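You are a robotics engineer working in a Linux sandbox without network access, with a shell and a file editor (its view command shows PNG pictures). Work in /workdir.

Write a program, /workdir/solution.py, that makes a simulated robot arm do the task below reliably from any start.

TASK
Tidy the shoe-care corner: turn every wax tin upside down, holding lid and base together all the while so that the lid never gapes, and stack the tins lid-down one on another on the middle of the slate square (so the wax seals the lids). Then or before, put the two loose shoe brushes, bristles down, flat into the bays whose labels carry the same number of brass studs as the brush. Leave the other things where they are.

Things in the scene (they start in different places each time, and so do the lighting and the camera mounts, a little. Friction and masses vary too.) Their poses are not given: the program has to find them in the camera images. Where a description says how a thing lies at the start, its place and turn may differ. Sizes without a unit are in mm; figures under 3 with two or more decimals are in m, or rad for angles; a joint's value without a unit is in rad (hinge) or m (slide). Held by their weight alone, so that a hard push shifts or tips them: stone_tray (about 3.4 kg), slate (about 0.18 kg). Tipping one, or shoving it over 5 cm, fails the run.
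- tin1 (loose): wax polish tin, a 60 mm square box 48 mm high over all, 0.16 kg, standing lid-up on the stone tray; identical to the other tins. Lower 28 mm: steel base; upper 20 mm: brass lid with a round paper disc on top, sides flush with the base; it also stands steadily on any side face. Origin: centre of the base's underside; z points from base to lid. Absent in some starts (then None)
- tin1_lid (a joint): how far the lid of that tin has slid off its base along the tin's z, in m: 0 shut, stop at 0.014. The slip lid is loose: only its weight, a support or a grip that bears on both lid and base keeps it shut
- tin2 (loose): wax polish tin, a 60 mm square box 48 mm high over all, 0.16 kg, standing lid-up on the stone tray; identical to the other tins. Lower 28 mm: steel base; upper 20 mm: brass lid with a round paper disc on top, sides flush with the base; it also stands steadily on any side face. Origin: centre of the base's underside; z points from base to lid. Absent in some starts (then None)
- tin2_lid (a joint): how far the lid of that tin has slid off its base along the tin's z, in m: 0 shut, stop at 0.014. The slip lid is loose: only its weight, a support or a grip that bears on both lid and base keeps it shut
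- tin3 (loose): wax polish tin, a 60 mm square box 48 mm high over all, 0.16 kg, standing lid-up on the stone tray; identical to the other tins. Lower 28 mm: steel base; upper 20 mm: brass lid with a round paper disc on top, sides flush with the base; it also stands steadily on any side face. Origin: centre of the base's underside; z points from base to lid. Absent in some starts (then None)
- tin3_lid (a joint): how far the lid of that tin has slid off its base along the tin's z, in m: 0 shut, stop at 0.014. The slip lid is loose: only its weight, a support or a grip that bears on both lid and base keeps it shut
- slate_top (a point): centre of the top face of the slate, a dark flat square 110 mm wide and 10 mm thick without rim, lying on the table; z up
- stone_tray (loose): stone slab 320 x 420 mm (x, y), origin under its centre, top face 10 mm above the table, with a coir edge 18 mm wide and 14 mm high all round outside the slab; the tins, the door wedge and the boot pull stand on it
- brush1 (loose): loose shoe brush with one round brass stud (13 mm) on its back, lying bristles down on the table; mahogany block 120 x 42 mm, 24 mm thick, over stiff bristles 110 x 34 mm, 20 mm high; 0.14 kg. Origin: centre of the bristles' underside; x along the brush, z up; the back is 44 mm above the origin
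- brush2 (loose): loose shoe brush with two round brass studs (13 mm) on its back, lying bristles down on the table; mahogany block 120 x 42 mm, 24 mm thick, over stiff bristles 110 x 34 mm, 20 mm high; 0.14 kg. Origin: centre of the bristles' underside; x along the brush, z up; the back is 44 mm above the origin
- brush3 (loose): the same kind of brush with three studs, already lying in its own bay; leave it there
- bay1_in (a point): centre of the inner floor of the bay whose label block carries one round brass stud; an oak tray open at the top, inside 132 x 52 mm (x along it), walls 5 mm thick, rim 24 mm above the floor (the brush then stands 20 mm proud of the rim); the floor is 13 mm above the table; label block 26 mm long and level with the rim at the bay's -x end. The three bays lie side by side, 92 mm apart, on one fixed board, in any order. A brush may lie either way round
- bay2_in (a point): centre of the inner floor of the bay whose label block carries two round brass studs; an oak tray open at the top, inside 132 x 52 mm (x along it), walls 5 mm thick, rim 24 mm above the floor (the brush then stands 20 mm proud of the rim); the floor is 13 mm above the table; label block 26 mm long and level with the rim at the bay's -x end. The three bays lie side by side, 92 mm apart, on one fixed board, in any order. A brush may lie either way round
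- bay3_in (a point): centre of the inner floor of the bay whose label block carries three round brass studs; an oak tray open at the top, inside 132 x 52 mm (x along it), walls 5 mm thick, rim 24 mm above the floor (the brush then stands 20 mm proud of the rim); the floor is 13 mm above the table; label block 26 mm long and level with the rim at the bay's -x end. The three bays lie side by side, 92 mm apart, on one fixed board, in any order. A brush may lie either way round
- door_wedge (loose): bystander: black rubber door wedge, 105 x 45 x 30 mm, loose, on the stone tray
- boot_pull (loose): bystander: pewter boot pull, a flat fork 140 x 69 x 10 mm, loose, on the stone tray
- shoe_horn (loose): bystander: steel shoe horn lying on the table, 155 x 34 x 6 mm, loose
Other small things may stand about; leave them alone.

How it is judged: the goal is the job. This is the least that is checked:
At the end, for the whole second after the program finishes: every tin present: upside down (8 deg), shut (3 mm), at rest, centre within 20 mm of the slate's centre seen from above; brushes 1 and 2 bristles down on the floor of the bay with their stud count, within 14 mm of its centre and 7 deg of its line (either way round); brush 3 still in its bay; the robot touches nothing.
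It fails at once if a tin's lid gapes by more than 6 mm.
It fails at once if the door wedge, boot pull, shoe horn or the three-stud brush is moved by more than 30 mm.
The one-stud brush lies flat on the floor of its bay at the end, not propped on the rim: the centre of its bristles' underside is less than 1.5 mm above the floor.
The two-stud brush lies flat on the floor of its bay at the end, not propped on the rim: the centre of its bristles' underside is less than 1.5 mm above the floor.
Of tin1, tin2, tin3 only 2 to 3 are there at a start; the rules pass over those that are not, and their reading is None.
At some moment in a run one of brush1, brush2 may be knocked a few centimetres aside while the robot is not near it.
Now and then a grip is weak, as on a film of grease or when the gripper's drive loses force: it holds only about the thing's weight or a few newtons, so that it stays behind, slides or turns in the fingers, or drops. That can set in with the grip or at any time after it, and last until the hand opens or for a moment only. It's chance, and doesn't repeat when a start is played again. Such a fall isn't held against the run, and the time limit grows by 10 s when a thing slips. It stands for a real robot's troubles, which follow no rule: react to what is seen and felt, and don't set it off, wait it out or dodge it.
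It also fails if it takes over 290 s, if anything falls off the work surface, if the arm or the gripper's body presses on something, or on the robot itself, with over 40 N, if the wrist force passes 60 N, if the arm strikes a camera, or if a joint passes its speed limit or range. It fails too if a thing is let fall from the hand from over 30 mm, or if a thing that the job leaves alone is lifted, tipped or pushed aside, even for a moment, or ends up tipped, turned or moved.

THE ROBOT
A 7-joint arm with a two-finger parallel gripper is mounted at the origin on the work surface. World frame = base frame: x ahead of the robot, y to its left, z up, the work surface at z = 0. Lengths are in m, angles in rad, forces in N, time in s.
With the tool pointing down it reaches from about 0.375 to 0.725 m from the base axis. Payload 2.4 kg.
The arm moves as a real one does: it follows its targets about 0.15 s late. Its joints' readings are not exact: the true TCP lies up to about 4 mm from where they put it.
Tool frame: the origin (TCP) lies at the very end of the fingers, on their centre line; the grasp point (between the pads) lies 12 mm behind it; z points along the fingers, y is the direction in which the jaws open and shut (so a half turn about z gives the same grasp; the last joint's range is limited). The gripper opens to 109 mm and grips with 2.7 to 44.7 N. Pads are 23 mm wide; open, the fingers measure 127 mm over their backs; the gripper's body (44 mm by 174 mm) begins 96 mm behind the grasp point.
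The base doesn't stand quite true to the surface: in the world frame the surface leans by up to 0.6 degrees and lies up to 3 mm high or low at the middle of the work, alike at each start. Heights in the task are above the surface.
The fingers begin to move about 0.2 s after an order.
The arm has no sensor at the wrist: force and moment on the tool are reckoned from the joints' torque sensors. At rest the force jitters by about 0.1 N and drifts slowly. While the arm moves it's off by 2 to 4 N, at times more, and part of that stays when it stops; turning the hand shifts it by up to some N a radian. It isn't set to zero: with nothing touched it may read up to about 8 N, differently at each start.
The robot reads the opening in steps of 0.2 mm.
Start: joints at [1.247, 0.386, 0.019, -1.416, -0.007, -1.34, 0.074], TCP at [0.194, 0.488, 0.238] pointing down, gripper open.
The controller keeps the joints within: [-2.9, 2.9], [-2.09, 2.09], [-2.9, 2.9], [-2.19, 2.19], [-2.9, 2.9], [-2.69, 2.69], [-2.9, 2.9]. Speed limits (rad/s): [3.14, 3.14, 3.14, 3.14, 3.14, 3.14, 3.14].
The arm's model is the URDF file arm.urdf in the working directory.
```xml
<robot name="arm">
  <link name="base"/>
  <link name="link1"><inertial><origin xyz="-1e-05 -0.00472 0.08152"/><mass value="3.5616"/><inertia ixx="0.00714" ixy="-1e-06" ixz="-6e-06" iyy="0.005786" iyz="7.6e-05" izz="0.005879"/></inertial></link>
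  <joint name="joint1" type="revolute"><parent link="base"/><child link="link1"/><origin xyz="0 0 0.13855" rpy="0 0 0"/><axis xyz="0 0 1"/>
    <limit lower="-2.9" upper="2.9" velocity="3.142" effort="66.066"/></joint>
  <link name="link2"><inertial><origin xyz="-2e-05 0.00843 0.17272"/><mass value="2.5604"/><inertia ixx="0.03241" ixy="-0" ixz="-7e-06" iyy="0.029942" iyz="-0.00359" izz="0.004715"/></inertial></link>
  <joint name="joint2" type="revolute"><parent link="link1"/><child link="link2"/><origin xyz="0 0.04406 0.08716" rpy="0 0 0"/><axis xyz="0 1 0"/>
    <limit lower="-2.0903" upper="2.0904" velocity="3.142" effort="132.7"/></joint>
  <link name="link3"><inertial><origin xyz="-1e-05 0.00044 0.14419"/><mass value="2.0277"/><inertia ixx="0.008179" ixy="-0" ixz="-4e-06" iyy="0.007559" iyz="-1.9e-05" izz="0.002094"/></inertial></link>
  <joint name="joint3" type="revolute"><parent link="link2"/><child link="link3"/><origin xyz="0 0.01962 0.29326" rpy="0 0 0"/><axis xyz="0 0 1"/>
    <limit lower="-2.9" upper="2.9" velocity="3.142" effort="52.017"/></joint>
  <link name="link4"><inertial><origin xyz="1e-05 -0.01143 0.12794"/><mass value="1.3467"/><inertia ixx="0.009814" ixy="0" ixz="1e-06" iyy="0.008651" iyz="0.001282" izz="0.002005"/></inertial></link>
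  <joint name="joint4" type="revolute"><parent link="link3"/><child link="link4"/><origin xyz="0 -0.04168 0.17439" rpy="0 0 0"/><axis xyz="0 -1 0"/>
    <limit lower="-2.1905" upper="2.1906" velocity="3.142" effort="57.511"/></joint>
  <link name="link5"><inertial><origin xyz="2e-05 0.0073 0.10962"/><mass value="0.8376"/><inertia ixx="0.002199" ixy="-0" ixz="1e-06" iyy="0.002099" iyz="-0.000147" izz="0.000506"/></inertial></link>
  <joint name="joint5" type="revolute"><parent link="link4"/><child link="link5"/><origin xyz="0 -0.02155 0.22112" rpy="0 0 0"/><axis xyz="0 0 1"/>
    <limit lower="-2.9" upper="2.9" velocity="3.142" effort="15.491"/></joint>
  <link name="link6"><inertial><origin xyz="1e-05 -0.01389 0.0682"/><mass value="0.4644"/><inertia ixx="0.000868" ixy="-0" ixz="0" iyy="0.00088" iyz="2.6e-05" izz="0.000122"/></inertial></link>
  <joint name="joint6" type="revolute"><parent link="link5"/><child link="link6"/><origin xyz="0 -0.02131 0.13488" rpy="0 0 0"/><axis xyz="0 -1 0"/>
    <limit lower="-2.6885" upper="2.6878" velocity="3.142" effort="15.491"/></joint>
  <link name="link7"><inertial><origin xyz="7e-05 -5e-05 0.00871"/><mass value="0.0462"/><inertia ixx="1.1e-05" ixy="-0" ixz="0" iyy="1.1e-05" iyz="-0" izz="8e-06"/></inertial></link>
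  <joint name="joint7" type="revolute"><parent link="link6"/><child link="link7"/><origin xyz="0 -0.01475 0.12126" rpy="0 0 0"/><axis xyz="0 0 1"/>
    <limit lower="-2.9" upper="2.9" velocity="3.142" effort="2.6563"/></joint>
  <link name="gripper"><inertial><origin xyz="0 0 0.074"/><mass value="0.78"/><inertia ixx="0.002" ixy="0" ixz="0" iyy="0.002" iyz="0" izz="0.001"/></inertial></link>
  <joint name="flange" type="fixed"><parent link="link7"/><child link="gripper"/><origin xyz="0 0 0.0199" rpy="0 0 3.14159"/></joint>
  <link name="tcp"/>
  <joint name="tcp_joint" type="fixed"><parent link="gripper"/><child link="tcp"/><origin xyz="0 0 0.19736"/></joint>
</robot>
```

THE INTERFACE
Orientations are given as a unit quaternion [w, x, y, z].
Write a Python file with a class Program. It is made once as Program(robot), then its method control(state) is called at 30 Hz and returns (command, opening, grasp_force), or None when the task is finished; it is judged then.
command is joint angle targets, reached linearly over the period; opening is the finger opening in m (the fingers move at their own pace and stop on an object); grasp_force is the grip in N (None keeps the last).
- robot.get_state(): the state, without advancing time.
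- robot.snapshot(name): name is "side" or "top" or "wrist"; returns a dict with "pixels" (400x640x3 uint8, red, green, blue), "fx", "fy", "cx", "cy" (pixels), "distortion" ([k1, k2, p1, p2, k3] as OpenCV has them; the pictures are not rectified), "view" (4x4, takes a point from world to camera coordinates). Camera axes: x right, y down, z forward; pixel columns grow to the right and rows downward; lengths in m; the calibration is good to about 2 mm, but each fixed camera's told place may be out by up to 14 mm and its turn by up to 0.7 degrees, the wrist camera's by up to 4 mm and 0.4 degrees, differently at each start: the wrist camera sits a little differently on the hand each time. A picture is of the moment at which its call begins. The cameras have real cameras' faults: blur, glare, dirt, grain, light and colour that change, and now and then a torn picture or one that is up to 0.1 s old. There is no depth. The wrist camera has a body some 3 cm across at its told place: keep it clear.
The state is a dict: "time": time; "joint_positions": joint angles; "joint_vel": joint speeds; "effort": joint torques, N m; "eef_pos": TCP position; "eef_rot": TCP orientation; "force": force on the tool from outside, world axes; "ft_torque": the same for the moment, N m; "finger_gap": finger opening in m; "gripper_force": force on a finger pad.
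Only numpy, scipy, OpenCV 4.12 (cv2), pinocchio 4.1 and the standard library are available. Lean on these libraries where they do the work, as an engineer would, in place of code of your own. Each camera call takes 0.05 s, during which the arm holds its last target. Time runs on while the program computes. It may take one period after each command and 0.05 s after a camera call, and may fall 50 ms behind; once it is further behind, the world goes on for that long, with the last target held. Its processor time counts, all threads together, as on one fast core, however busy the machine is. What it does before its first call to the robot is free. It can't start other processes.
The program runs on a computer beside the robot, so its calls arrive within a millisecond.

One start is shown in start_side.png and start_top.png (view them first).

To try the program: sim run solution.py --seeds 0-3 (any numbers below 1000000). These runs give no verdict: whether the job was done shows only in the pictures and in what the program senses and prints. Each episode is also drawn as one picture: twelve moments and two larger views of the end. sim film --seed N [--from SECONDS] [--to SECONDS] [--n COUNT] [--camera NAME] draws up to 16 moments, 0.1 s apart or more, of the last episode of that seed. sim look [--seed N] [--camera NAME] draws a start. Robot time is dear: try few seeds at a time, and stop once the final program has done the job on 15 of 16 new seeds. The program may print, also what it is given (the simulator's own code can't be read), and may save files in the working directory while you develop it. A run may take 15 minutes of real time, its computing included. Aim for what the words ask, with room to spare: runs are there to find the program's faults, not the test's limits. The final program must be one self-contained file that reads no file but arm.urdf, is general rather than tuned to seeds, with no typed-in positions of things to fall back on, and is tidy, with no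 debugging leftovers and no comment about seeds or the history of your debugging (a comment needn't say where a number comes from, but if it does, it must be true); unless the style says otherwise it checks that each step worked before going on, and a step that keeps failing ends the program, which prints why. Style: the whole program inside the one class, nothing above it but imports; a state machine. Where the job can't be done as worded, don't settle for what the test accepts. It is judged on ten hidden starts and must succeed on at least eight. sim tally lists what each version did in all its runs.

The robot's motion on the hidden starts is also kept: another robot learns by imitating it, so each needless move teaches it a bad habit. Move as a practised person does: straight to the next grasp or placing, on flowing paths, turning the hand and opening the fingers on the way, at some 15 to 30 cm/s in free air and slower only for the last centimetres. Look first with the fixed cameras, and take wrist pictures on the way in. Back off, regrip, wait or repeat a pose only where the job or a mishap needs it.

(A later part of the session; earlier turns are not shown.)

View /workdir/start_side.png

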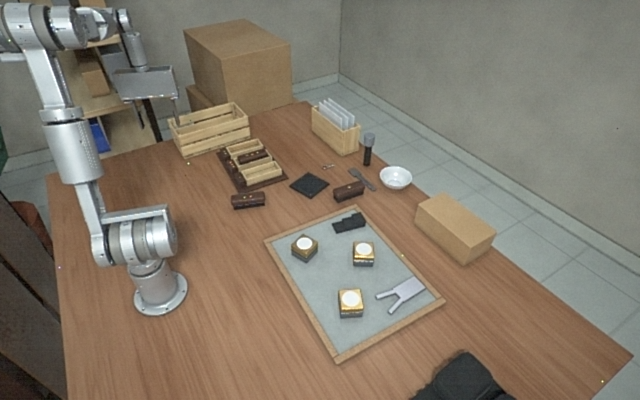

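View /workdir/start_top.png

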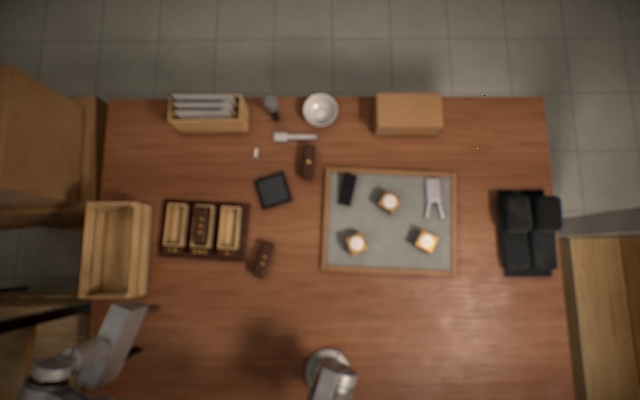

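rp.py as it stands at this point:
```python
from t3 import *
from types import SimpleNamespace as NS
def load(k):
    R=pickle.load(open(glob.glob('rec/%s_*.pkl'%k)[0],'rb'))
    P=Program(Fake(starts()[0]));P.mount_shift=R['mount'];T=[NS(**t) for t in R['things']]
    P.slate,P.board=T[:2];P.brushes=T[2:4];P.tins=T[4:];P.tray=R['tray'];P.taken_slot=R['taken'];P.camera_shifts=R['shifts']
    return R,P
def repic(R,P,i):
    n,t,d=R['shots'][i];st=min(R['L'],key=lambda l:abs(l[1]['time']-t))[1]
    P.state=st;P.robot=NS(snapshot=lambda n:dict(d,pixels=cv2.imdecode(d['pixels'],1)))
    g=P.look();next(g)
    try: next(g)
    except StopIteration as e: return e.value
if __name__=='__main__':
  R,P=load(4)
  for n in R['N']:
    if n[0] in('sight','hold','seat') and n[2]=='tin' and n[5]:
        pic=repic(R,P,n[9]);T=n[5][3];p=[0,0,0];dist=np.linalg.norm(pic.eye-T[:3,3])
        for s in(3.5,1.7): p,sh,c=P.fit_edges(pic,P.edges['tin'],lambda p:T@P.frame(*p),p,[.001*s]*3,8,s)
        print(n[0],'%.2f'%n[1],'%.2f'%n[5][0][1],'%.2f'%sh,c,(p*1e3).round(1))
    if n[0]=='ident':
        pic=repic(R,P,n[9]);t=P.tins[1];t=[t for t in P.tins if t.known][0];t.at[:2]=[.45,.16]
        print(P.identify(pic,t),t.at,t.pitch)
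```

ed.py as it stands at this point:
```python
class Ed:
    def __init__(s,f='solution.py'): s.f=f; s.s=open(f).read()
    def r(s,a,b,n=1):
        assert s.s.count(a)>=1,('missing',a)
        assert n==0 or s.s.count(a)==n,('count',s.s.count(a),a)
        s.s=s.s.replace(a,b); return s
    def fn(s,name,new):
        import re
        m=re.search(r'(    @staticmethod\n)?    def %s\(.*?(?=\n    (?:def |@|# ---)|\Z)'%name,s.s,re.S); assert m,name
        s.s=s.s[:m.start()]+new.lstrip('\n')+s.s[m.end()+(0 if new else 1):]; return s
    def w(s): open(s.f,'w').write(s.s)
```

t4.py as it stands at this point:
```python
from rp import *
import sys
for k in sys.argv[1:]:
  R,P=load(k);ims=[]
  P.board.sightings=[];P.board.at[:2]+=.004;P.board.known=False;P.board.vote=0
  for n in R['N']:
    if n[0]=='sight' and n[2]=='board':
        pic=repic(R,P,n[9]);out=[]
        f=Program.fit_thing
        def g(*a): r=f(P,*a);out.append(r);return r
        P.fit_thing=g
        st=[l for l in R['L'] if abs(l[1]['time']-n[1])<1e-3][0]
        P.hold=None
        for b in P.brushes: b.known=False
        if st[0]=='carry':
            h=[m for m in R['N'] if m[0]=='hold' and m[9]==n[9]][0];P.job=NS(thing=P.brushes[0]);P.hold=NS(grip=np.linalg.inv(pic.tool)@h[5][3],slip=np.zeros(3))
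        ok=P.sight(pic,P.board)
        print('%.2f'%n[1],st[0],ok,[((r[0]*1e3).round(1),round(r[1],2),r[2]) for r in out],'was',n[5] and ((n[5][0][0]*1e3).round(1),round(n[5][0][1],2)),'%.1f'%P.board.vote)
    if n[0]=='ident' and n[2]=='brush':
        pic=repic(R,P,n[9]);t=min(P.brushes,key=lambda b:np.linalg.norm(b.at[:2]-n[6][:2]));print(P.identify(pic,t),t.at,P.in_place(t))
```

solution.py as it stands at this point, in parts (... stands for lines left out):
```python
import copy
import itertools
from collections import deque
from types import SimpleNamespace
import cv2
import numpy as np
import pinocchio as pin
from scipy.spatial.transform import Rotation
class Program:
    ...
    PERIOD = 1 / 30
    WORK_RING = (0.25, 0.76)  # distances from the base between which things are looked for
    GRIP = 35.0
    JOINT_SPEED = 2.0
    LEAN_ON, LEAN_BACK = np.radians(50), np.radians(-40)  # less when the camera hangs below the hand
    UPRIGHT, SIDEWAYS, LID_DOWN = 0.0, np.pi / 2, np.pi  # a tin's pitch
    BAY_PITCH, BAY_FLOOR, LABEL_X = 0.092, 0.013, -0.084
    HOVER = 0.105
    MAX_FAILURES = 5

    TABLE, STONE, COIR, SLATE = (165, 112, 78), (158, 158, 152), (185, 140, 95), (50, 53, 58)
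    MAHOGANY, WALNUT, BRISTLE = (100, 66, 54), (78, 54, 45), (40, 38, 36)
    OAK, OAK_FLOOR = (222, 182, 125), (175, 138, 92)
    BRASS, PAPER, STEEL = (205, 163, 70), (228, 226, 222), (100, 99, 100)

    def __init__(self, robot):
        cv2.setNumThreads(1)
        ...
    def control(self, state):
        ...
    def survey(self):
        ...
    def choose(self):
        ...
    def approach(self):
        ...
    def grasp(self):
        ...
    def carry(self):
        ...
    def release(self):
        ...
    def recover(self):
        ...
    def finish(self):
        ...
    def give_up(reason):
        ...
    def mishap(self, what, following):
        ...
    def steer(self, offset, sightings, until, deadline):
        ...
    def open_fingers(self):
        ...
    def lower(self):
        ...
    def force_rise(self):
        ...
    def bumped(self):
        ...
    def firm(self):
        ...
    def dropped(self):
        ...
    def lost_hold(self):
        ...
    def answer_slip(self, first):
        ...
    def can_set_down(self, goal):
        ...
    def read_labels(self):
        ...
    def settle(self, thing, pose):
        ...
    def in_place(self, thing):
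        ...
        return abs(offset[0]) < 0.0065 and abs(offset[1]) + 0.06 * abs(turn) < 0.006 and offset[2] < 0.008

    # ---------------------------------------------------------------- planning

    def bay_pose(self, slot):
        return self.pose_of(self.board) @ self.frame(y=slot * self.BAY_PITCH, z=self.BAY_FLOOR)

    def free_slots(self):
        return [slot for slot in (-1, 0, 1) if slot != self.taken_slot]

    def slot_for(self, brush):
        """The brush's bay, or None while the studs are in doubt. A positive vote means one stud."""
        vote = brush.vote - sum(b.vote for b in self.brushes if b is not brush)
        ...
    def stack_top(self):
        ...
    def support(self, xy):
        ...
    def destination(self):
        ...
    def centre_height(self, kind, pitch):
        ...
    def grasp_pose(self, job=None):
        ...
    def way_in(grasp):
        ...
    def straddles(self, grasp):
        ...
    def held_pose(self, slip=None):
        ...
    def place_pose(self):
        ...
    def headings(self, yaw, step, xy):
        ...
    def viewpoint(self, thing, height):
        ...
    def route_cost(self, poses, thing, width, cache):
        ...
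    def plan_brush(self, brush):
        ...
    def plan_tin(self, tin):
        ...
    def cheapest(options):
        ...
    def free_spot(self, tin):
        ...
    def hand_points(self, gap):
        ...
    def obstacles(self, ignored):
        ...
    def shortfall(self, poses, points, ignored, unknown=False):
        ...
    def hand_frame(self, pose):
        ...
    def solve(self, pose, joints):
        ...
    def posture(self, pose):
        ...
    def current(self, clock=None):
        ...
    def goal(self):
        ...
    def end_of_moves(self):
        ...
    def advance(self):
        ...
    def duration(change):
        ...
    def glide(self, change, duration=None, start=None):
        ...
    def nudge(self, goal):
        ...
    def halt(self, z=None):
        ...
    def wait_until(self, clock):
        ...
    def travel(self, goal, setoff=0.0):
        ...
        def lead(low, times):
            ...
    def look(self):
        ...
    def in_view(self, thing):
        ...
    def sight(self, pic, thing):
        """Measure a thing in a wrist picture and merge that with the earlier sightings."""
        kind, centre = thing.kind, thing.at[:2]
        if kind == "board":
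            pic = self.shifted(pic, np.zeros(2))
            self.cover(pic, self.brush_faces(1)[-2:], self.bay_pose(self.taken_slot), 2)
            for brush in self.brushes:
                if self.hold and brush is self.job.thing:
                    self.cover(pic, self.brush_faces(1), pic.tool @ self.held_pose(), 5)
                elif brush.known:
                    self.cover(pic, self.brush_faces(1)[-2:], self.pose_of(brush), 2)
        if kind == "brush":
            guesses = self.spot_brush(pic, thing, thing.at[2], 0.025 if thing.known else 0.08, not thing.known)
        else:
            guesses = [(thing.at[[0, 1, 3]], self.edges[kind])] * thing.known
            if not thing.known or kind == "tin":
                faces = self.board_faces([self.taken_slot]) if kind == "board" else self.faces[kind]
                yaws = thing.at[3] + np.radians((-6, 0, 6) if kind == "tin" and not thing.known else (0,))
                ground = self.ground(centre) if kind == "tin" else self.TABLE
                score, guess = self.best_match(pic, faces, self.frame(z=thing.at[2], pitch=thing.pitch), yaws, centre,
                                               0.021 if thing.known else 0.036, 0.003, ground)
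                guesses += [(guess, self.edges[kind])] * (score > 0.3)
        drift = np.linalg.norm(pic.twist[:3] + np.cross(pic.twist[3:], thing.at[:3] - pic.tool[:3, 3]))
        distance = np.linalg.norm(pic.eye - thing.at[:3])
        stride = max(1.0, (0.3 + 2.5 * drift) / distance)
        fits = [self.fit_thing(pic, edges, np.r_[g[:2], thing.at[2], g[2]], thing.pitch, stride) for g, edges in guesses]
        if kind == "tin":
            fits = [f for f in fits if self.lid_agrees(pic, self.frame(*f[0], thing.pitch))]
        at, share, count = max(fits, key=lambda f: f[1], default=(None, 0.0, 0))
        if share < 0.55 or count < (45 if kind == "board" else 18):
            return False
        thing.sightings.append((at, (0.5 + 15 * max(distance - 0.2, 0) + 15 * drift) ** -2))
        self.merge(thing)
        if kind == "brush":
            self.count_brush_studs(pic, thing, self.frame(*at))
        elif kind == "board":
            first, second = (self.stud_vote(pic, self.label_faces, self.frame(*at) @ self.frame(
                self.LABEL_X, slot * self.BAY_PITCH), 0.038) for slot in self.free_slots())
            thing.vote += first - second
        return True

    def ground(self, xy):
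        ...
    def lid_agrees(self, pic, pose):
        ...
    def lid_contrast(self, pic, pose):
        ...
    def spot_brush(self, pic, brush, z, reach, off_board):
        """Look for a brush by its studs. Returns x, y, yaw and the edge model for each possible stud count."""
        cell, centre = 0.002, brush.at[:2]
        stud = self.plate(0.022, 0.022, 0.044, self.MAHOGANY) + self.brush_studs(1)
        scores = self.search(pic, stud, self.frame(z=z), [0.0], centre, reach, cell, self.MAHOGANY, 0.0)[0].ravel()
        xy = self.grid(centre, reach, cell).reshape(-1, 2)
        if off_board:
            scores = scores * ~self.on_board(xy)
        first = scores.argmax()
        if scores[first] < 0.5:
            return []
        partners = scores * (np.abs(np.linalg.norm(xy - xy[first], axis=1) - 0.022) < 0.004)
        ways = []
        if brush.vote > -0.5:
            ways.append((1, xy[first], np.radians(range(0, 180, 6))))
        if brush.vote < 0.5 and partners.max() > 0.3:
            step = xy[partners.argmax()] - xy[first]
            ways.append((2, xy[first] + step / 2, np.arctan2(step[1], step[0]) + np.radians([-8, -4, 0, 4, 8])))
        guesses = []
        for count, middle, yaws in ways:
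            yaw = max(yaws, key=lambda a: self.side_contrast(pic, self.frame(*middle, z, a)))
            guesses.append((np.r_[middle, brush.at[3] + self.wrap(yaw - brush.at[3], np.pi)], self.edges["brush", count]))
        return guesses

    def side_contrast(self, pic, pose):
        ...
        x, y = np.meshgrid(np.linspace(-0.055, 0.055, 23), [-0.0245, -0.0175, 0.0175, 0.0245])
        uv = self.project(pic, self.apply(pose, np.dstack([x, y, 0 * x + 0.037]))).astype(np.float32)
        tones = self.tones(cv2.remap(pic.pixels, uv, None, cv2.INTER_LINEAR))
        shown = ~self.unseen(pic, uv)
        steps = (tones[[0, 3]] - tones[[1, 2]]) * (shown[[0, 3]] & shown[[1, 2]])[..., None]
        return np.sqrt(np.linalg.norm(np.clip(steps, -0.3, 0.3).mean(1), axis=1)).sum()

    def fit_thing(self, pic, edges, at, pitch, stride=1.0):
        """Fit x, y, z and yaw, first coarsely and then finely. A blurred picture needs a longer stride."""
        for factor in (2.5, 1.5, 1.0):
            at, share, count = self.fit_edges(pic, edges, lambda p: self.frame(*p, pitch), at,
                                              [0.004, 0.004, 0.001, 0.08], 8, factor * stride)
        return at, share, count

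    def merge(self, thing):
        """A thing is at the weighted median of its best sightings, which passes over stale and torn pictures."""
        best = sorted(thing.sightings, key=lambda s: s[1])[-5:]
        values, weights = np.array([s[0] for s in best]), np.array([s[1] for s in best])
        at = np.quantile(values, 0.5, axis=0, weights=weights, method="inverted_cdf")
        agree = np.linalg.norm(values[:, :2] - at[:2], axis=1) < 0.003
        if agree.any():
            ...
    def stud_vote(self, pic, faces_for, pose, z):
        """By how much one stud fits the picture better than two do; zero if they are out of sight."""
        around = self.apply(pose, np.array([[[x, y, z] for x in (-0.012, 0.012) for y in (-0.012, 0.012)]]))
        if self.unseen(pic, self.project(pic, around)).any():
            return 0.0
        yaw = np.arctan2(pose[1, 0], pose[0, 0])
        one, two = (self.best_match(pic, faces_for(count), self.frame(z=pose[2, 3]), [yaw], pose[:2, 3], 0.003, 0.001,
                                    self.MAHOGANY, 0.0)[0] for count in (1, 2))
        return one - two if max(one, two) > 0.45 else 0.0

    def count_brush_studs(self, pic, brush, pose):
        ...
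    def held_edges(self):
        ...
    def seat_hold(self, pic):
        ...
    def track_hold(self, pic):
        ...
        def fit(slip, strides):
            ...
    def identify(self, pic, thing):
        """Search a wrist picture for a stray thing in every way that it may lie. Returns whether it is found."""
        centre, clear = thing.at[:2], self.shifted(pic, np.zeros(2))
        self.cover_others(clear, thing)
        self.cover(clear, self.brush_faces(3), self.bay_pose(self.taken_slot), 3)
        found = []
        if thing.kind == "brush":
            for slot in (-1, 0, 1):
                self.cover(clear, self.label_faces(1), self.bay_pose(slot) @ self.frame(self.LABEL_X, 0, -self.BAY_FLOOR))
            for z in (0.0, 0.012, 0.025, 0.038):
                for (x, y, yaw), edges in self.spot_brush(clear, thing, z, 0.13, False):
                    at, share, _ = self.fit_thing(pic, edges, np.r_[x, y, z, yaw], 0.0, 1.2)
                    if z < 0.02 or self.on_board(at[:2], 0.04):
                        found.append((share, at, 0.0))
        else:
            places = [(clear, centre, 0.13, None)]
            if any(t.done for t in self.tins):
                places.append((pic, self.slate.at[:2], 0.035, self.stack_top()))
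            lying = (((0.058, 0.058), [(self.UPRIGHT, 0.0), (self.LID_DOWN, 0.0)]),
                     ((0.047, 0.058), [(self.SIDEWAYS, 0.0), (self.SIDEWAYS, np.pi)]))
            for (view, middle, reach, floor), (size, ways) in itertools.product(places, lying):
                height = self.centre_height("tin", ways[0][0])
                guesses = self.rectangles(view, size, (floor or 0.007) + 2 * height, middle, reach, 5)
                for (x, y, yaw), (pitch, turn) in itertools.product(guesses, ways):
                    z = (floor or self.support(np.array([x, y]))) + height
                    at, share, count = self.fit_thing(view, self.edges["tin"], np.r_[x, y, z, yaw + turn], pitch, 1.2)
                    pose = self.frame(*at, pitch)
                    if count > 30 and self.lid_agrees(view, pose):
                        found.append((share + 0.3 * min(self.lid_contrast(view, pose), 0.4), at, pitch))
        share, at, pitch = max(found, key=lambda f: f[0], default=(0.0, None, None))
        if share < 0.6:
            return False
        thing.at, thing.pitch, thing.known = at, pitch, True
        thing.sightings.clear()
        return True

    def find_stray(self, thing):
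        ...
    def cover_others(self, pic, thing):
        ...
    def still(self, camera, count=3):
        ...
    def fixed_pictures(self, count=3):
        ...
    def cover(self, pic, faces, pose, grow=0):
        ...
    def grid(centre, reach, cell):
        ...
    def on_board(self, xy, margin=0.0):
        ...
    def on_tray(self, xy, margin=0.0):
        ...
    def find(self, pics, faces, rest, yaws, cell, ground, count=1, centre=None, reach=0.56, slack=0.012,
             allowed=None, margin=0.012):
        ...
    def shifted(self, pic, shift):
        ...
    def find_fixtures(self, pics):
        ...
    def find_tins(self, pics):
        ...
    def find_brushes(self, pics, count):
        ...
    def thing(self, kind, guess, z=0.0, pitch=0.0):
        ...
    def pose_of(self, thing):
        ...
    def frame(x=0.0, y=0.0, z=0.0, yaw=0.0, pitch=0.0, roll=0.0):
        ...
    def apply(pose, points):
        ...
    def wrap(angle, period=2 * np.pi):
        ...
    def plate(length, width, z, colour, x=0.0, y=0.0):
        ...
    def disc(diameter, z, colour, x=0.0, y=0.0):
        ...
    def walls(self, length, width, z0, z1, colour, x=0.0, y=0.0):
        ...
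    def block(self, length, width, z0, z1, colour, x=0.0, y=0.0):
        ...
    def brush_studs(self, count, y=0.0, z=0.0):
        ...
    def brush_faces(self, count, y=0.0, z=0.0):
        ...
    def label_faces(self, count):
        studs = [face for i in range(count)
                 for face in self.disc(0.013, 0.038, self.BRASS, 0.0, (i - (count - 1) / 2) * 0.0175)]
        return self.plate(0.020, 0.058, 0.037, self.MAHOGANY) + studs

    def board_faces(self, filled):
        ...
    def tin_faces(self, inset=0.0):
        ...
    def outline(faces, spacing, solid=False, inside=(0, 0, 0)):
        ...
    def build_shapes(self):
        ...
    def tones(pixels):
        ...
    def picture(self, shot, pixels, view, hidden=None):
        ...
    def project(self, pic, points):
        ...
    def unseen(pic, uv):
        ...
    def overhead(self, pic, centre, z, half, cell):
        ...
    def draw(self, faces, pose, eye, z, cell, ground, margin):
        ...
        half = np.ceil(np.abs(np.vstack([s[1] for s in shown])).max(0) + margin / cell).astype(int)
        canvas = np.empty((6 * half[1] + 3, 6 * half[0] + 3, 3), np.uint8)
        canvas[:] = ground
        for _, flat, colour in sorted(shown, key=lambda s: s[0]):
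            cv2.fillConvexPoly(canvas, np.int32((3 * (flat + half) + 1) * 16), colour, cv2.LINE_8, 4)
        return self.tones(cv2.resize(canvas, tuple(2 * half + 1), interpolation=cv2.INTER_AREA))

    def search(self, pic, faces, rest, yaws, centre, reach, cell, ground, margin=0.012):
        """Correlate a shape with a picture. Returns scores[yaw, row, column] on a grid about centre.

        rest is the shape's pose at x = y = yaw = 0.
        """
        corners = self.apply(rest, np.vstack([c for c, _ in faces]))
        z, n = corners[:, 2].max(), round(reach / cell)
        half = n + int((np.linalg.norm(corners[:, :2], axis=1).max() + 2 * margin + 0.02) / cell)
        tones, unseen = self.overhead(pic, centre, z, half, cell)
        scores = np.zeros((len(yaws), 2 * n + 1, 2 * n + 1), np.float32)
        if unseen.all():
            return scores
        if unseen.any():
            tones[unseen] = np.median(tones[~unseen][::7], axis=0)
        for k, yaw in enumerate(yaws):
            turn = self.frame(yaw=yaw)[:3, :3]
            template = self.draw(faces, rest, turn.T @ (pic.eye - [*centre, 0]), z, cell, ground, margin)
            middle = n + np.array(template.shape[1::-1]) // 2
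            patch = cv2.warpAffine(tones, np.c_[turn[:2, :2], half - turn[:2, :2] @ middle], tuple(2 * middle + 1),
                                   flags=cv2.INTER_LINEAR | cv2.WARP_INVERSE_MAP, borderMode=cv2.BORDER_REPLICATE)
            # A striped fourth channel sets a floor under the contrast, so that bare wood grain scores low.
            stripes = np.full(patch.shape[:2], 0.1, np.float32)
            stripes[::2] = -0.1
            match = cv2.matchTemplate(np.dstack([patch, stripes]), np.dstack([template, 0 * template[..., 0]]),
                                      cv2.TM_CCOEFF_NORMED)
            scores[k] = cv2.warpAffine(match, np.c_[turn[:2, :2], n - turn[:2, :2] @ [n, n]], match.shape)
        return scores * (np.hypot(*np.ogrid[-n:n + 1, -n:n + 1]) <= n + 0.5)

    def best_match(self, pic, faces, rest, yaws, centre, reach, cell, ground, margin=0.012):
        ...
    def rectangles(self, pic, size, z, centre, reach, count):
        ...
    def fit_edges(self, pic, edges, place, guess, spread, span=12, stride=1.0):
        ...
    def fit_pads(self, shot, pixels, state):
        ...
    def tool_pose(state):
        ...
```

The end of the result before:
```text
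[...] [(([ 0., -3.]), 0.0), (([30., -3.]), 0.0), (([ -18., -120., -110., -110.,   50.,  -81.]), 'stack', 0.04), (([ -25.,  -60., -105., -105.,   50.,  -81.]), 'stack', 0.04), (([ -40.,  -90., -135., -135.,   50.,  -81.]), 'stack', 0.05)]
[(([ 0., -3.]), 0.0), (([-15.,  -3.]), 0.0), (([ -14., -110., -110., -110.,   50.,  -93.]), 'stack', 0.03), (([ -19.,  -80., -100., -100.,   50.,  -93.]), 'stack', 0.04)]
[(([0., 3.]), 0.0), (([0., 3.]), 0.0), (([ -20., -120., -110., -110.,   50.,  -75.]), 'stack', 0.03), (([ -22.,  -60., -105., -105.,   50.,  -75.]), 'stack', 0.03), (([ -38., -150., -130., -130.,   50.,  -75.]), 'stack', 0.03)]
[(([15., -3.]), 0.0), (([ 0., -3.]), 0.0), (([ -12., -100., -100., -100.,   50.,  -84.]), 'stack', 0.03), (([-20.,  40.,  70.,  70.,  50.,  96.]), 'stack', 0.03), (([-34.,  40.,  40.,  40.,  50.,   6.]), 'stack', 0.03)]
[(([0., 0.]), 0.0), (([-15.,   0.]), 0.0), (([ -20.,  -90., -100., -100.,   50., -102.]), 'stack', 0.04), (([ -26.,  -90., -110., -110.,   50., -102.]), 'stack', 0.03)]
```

```bash
cd /workdir; cat > t5.py <<'E'
from rp import *
R,P=load(5)
n=[n for n in R['N'] if n[0]=='ident'][0]
pic=repic(R,P,n[9]);t=min(P.brushes,key=lambda b:np.linalg.norm(b.at[:2]-n[6][:2]))
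def spy(name,show):
    f=getattr(P,name)
    def g(*a,**k): r=f(*a,**k);print(name,show(r));return r
    setattr(P,name,g)
spy('fit_thing',lambda r:r);spy('search',lambda r:(r.max(),np.unravel_index(r.argmax(),r.shape)))
print(t.vote,P.identify(pic,t))
for n in R['N']:
    if n[0]=='sight' and n[2]=='board' and n[1]<4:
        print(n[1]);P.sight(repic(R,P,n[9]),P.board)
mont([cv2.imdecode(R['shots'][n[9]][2]['pixels'],1) for n in R['N'] if n[0] in('sight','ident') and (n[2]=='board' and 2.5<n[1]<3.6 or n[0]=='ident')][:6],3,'a')
E
python3 t5.py
```

View /workdir/pics/a.png

```text
search (np.float32(0.28506988), (np.int64(0), np.int64(56), np.int64(15)))
search (np.float32(0.29813626), (np.int64(0), np.int64(66), np.int64(64)))
search (np.float32(0.2970542), (np.int64(0), np.int64(66), np.int64(66)))
search (np.float32(0.31625733), (np.int64(0), np.int64(118), np.int64(30)))
-2.5291167497634888 False
2.4083
fit_thing (array([ 0.5201,  0.4017, -0.0003, -0.0355]), 0.8518518518518519, 27)
2.625
fit_thing (array([ 0.5172,  0.4036, -0.0004, -0.0231]), 0.9491525423728814, 59)
search (np.float32(0.30582383), (np.int64(0), np.int64(2), np.int64(0)))
search (np.float32(0.46510333), (np.int64(0), np.int64(4), np.int64(4)))
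2.8417
fit_thing (array([ 0.5139,  0.405 , -0.0002, -0.0104]), 0.8111111111111111, 90)
search (np.float32(0.318218), (np.int64(0), np.int64(1), np.int64(1)))
search (np.float32(0.42228204), (np.int64(0), np.int64(6), np.int64(4)))
search (np.float32(0.42593923), (np.int64(0), np.int64(6), np.int64(4)))
search (np.float32(0.34275144), (np.int64(0), np.int64(0), np.int64(2)))
3.0583
fit_thing (array([ 0.513 ,  0.4079,  0.0011, -0.0203]), 0.8092105263157895, 152)
search (np.float32(0.26046732), (np.int64(0), np.int64(0), np.int64(3)))
search (np.float32(0.51122653), (np.int64(0), np.int64(5), np.int64(2)))
search (np.float32(0.5189031), (np.int64(0), np.int64(6), np.int64(2)))
search (np.float32(0.17875071), (np.int64(0), np.int64(0), np.int64(2)))
3.275
fit_thing (array([ 0.521 ,  0.4077,  0.0013, -0.0346]), 0.84375, 192)
search (np.float32(0.36926925), (np.int64(0), np.int64(2), np.int64(0)))
search (np.float32(0.093406886), (np.int64(0), np.int64(6), np.int64(4)))
3.4917
fit_thing (array([ 0.5173,  0.4089,  0.0019, -0.0314]), 0.8373493975903614, 166)
3.7083
fit_thing (array([ 0.5145,  0.4095,  0.0011, -0.0068]), 0.8631578947368421, 95)
```

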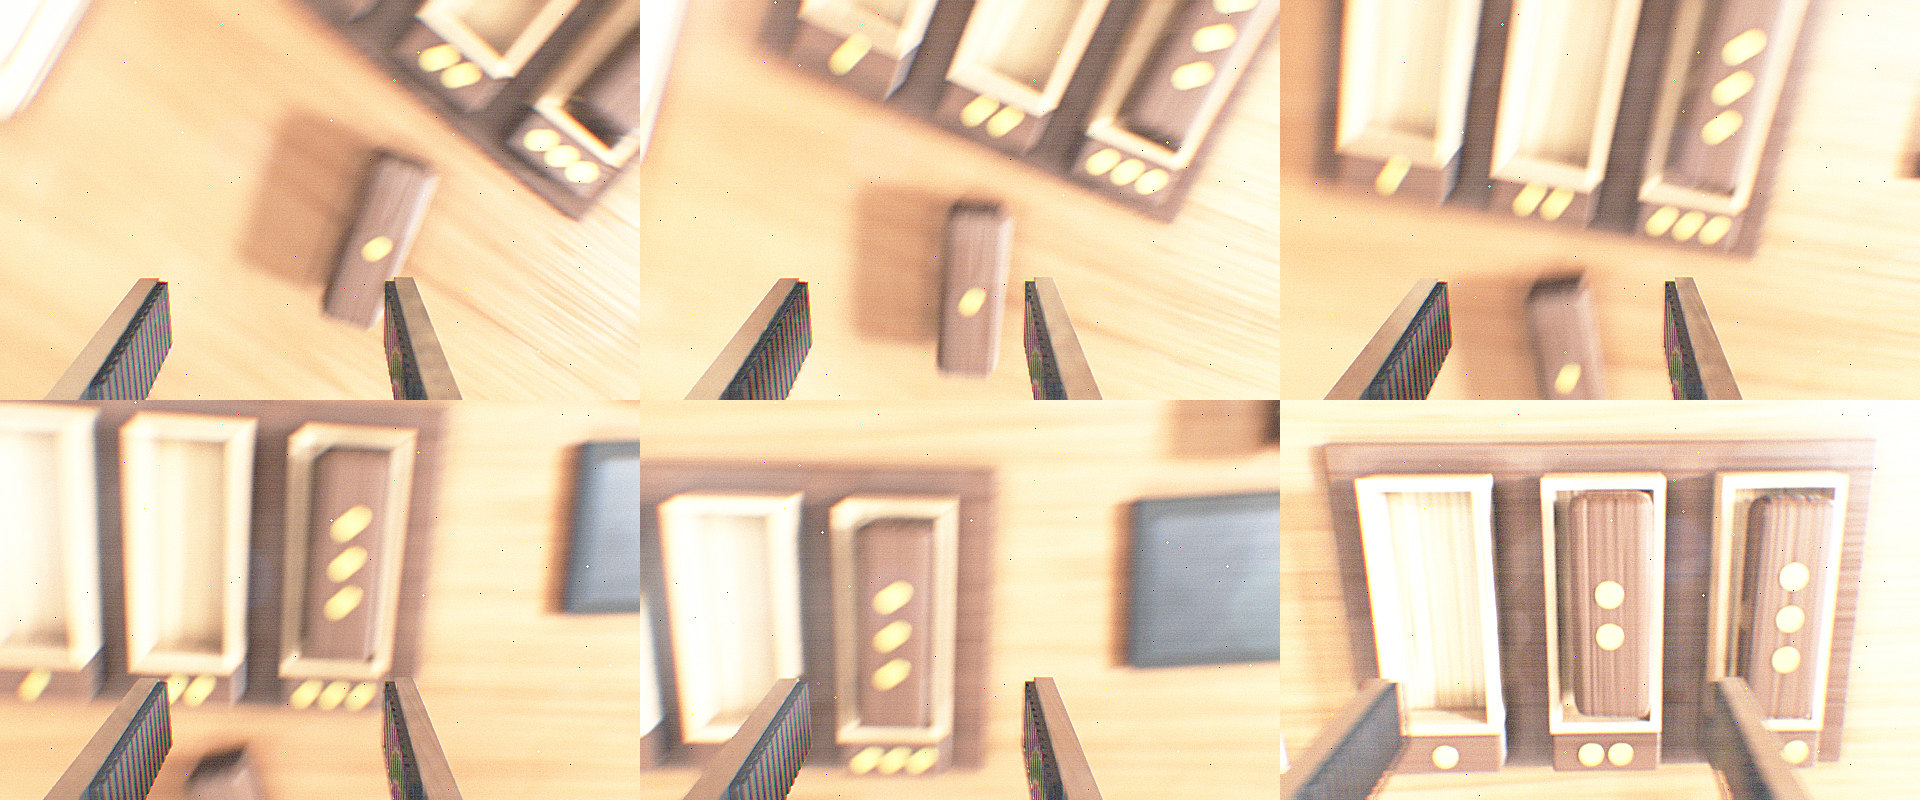

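```bash
cd /workdir; python3 - <<'E'
from ed import Ed
e=Ed()
e.r("def search(self, pic, faces, rest, yaws, centre, reach, cell, ground, margin=0.012):","def search(self, pic, faces, rest, yaws, centre, reach, cell, ground, margin=0.012, mix=np.eye(3)):")
e.r("rest is the shape's pose at x = y = yaw = 0.","rest is the shape's pose at x = y = yaw = 0; the rows of mix are the blends of tones to compare.")
e.r('''            match = cv2.matchTemplate(np.dstack([patch, stripes]), np.dstack([template, 0 * template[..., 0]]),
                                      cv2.TM_CCOEFF_NORMED)''','''            match = cv2.matchTemplate(np.dstack([cv2.transform(patch, mix), stripes]),
                                      np.dstack([cv2.transform(template, mix), 0 * template[..., 0]]),
                                      cv2.TM_CCOEFF_NORMED)''').r("# A striped fourth channel","# A striped extra channel")
e.r("    TABLE, STONE","    STUD_TONE = np.array([[2.0, -0.45, 0.7]])  # the blend of tones in which brass stands out from mahogany\n    TABLE, STONE")
e.r('''        scores = self.search(pic, stud, self.frame(z=z), [0.0], centre, reach, cell, self.MAHOGANY, 0.0)[0].ravel()
''','''        scores = self.search(pic, stud, self.frame(z=z), [0.0], centre, reach, cell, self.MAHOGANY, 0.0,
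                             self.STUD_TONE).ravel()
''')
e.r('''        one, two = (self.best_match(pic, faces_for(count), self.frame(z=pose[2, 3]), [yaw], pose[:2, 3], 0.003, 0.001,
                                    self.MAHOGANY, 0.0)[0] for count in (1, 2))''','''        one, two = (self.search(pic, faces_for(count), self.frame(z=pose[2, 3]), [yaw], pose[:2, 3], 0.004, 0.001,
                                self.MAHOGANY, 0.0, self.STUD_TONE).max() for count in (1, 2))''')
e.r("self.plate(0.020, 0.058, 0.037, self.MAHOGANY) + studs","self.plate(0.014, 0.052, 0.037, self.MAHOGANY) + studs")
e.r("self.cover(clear, self.label_faces(1), self.bay_pose(slot) @ self.frame(self.LABEL_X, 0, -self.BAY_FLOOR))","self.cover(clear, self.label_faces(1), self.label_pose(slot), 6)")
e.r('''(self.stud_vote(pic, self.label_faces, self.frame(*at) @ self.frame(
                self.LABEL_X, slot * self.BAY_PITCH), 0.038) for slot in self.free_slots())''','''(self.stud_vote(pic, self.label_faces, self.label_pose(slot, at), 0.038)
                             for slot in self.free_slots())''')
e.r("    def free_slots(",'''    def label_pose(self, slot, board=None):
        return self.frame(*(self.board.at if board is None else board)) @ self.frame(self.LABEL_X, slot * self.BAY_PITCH)

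    def free_slots(''')
e.fn('fit_thing','''
    def fit_thing(self, pic, edges, at, pitch, stride=1.0):
        """Fit x, y and yaw at a given height, coarsely and then finely. A blurred picture needs a longer stride."""
        z, found = at[2], at[[0, 1, 3]]
        for factor in (2.5, 1.5, 1.0):
            found, share, count = self.fit_edges(pic, edges, lambda p: self.frame(p[0], p[1], z, p[2], pitch), found,
                                                 [0.004, 0.004, 0.08], 8, factor * stride)
        return np.insert(found, 2, z), share, count
''')
e.w()
E
python3 t5.py; python3 t4.py 5 4 6| sed 's/array//g'
```

```text
search (np.float32(0.8525241), (np.int64(0), np.int64(66), np.int64(62)))
fit_thing (array([ 0.5172,  0.4052,  0.    , -0.2154]), 0.4861111111111111, 72)
search (np.float32(0.8781571), (np.int64(0), np.int64(66), np.int64(64)))
fit_thing (array([0.5216, 0.4046, 0.012 , 0.1255]), 0.5277777777777778, 72)
search (np.float32(0.85594267), (np.int64(0), np.int64(66), np.int64(66)))
fit_thing (array([0.525 , 0.4051, 0.025 , 0.1007]), 0.5555555555555556, 72)
search (np.float32(0.86646855), (np.int64(0), np.int64(66), np.int64(69)))
fit_thing (array([0.5288, 0.4051, 0.038 , 0.0926]), 0.5555555555555556, 72)
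-2.5291167497634888 False
2.4083
fit_thing (array([ 0.5201,  0.4017, -0.0003, -0.0356]), 0.8518518518518519, 27)
2.625
fit_thing (array([ 0.5172,  0.4037, -0.0003, -0.0227]), 0.9491525423728814, 59)
search (np.float32(0.41090134), (np.int64(0), np.int64(2), np.int64(0)))
search (np.float32(0.6780236), (np.int64(0), np.int64(6), np.int64(4)))
2.8417
fit_thing (array([ 0.5139,  0.4049, -0.0003, -0.0105]), 0.8111111111111111, 90)
search (np.float32(0.44663903), (np.int64(0), np.int64(1), np.int64(2)))
search (np.float32(0.68845916), (np.int64(0), np.int64(8), np.int64(5)))
search (np.float32(0.73416823), (np.int64(0), np.int64(8), np.int64(5)))
search (np.float32(0.42321673), (np.int64(0), np.int64(1), np.int64(2)))
3.0583
fit_thing (array([ 0.5127,  0.408 , -0.0003, -0.0198]), 0.8092105263157895, 152)
search (np.float32(0.33475986), (np.int64(0), np.int64(0), np.int64(2)))
search (np.float32(0.713717), (np.int64(0), np.int64(6), np.int64(3)))
search (np.float32(0.75859076), (np.int64(0), np.int64(7), np.int64(2)))
search (np.float32(0.29418394), (np.int64(0), np.int64(0), np.int64(2)))
3.275
fit_thing (array([ 0.521 ,  0.4081, -0.0003, -0.0347]), 0.8341968911917098, 193)
search (np.float32(0.5361497), (np.int64(0), np.int64(2), np.int64(0)))
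search (np.float32(0.15833056), (np.int64(0), np.int64(6), np.int64(8)))
3.4917
fit_thing (array([ 0.5171,  0.41  , -0.0003, -0.0347]), 0.7317073170731707, 164)
3.7083
fit_thing (array([ 0.5142,  0.4102, -0.0003, -0.0062]), 0.8421052631578947, 95)
2.41 approach False [] was None 0.0
2.62 approach True [(([517.2, 403.6,  -0.3, -23. ]), 0.9, 69)] was (([513.2, 402.8,  -0. ,  35.4]), 0.71) -0.3
2.84 approach True [(([514.1, 405.2,  -0.3, -10.3]), 0.83, 98)] was (([514.6, 403.1,   0.1,  21.9]), 0.65) -0.8
3.06 approach True [(([510.7, 406.9,  -0.3, -45.3]), 0.77, 180)] was (([512.2, 412.3,   0.9,  19.2]), 0.63) -1.8
3.27 approach True [(([520.9, 407.6,  -0.3, -30.2]), 0.81, 222)] was (([522.4, 399. ,  -1.2, -44.2]), 0.69) -2.3
3.49 approach True [(([516.6, 410.4,  -0.3, -25.4]), 0.71, 180)] was (([520.9, 400. ,  -0.2, -39. ]), 0.63) -2.3
3.71 approach True [(([515.4, 411.1,  -0.3, -22.6]), 0.86, 101)] was (([522.4, 396.5,  -0.5, -32.2]), 0.84) -2.3
7.12 carry True [(([513.5, 411.2,  -0.3, -19.7]), 0.7, 50)] was (([515.5, 398.4,  -0.2, -13.9]), 0.81) -2.3
7.34 carry True [(([514.7, 408.1,  -0.3, -14.5]), 0.64, 76)] was (([521.2, 403.4,   0.4, -77.5]), 0.56) -2.3
7.56 carry True [(([515.8, 408.8,  -0.3, -15.4]), 0.62, 120)] was (([519.6, 400.5,  -1.1, -29.2]), 0.55) -2.3
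7.78 carry True [(([518. , 406.8,  -0.3, -14.4]), 0.72, 145)] was (([517.8, 399.8,  -1. , -33.9]), 0.5) -2.3
8.62 release True [(([516.8, 405.5,  -0.3, -19.7]), 0.84, 124)] was (([519.6, 400.2,  -0.4, -20.6]), 0.58) -2.3
8.71 release True [(([516.9, 405.5,  -0.3, -20.4]), 0.85, 120)] was (([519.6, 400.2,  -0.2, -20.5]), 0.58) -2.3
8.79 recover True [(([516.9, 405.5,  -0.3, -20.6]), 0.87, 121)] was (([519.6, 400.2,  -0.2, -20.3]), 0.58) -2.3
False [0.5117 0.4031 0.0162 0.0503] False
True [0.525  0.4053 0.025  0.0973] False
2.40 approach False [] was None 0.0
2.62 approach True [(([501.4, 388.7,   1.2,   5.8]), 0.9, 71)] was (([500.6, 393.8,  -0.2,  -6.2]), 0.75) -0.2
2.83 approach True [(([499.6, 391.5,   1.2,   9.1]), 0.92, 109)] was (([498.9, 395.6,  -0.5,  37.1]), 0.86) -1.1
3.05 approach True [(([499.5, 392.8,   1.2,   7. ]), 0.94, 172)] was (([498.6, 395.4,  -0. ,  32.8]), 0.72) -2.1
7.02 carry True [(([498.9, 392.7,   1.2,  17.6]), 0.8, 75)] was (([500.4, 395.6,  -0.3,  23. ]), 0.7) -2.1
7.23 carry True [(([500.4, 392.4,   1.2,  13.7]), 0.87, 68)] was (([499.9, 392.2,   0.3,  17.1]), 0.73) -2.1
8.42 approach True [(([499.6, 392.4,   1.2,  11.6]), 0.83, 70)] was (([499.5, 392.3,   1.3,  12.4]), 0.84) -2.1
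12.07 carry True [(([499.3, 393.5,   1.2,  15.1]), 0.99, 81)] was (([500.4, 395.8,   0.8,  56.9]), 0.81) -3.1
12.28 carry True [(([498.6, 393.4,   1.2,  27.3]), 0.94, 100)] was (([499.7, 393.2,   1.7,  47.1]), 0.69) -3.4
12.50 carry True [(([497. , 392.7,   1.2,  26.2]), 0.82, 107)] was (([498.3, 393.1,   2.9,  21.8]), 0.67) -3.4
13.52 approach True [(([498.5, 393. ,   1.2,  14. ]), 0.84, 81)] was (([498.4, 393.1,   1.2,  13.3]), 0.9) -3.4
2.60 approach False [] was (([527.8, 328.9,   0. ,  87.7]), 0.68) 0.0
2.82 approach True [(([526.2, 329.3,   0.9,  51.9]), 0.81, 97)] was (([525.5, 332.5,  -0.4,  61.1]), 0.61) -0.6
3.03 approach True [(([526.3, 331.3,   0.9,  47.6]), 0.96, 145)] was (([523.6, 336.8,  -0.6,  73. ]), 0.79) -1.5
6.67 carry True [(([526. , 333.1,   0.9,  59.2]), 0.98, 51)] was (([532.7, 335.5,  -0.5,  47.1]), 0.63) -1.5
6.88 carry True [(([526.1, 333.6,   0.9,  52.1]), 0.87, 62)] was (([528.3, 334.1,  -0.6,  57.3]), 0.62) -1.5
7.10 carry True [(([526.8, 333. ,   0.9,  53.1]), 0.78, 65)] was (([527. , 332.9,   0.3,  55.6]), 0.84) -1.5
8.28 approach True [(([526.8, 332.7,   0.9,  55. ]), 0.77, 81)] was (([526.8, 332.6,   1.3,  54.8]), 0.95) -1.5
11.75 carry True [(([526.2, 333.8,   0.9,  58.9]), 0.95, 77)] was (([526.8, 335.9,   0.4,  79.8]), 0.63) -2.4
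11.97 carry True [(([525.1, 333.6,   0.9,  64.3]), 0.95, 98)] was (([524.2, 332.8,   1.9,  72.2]), 0.69) -3.4
12.18 carry True [(([523.8, 333.1,   0.9,  67.2]), 0.91, 120)] was (([525.2, 333.5,   3. ,  51.8]), 0.69) -3.4
12.40 carry True [(([526.8, 332.6,   0.9,  55.9]), 0.97, 132)] was (([526.5, 334.3,   2.2,  47.2]), 0.6) -3.4
13.48 approach True [(([524.7, 333.4,   0.9,  50.9]), 0.8, 94)] was (([525.2, 333.5,   0.8,  53.5]), 0.95) -3.4
```

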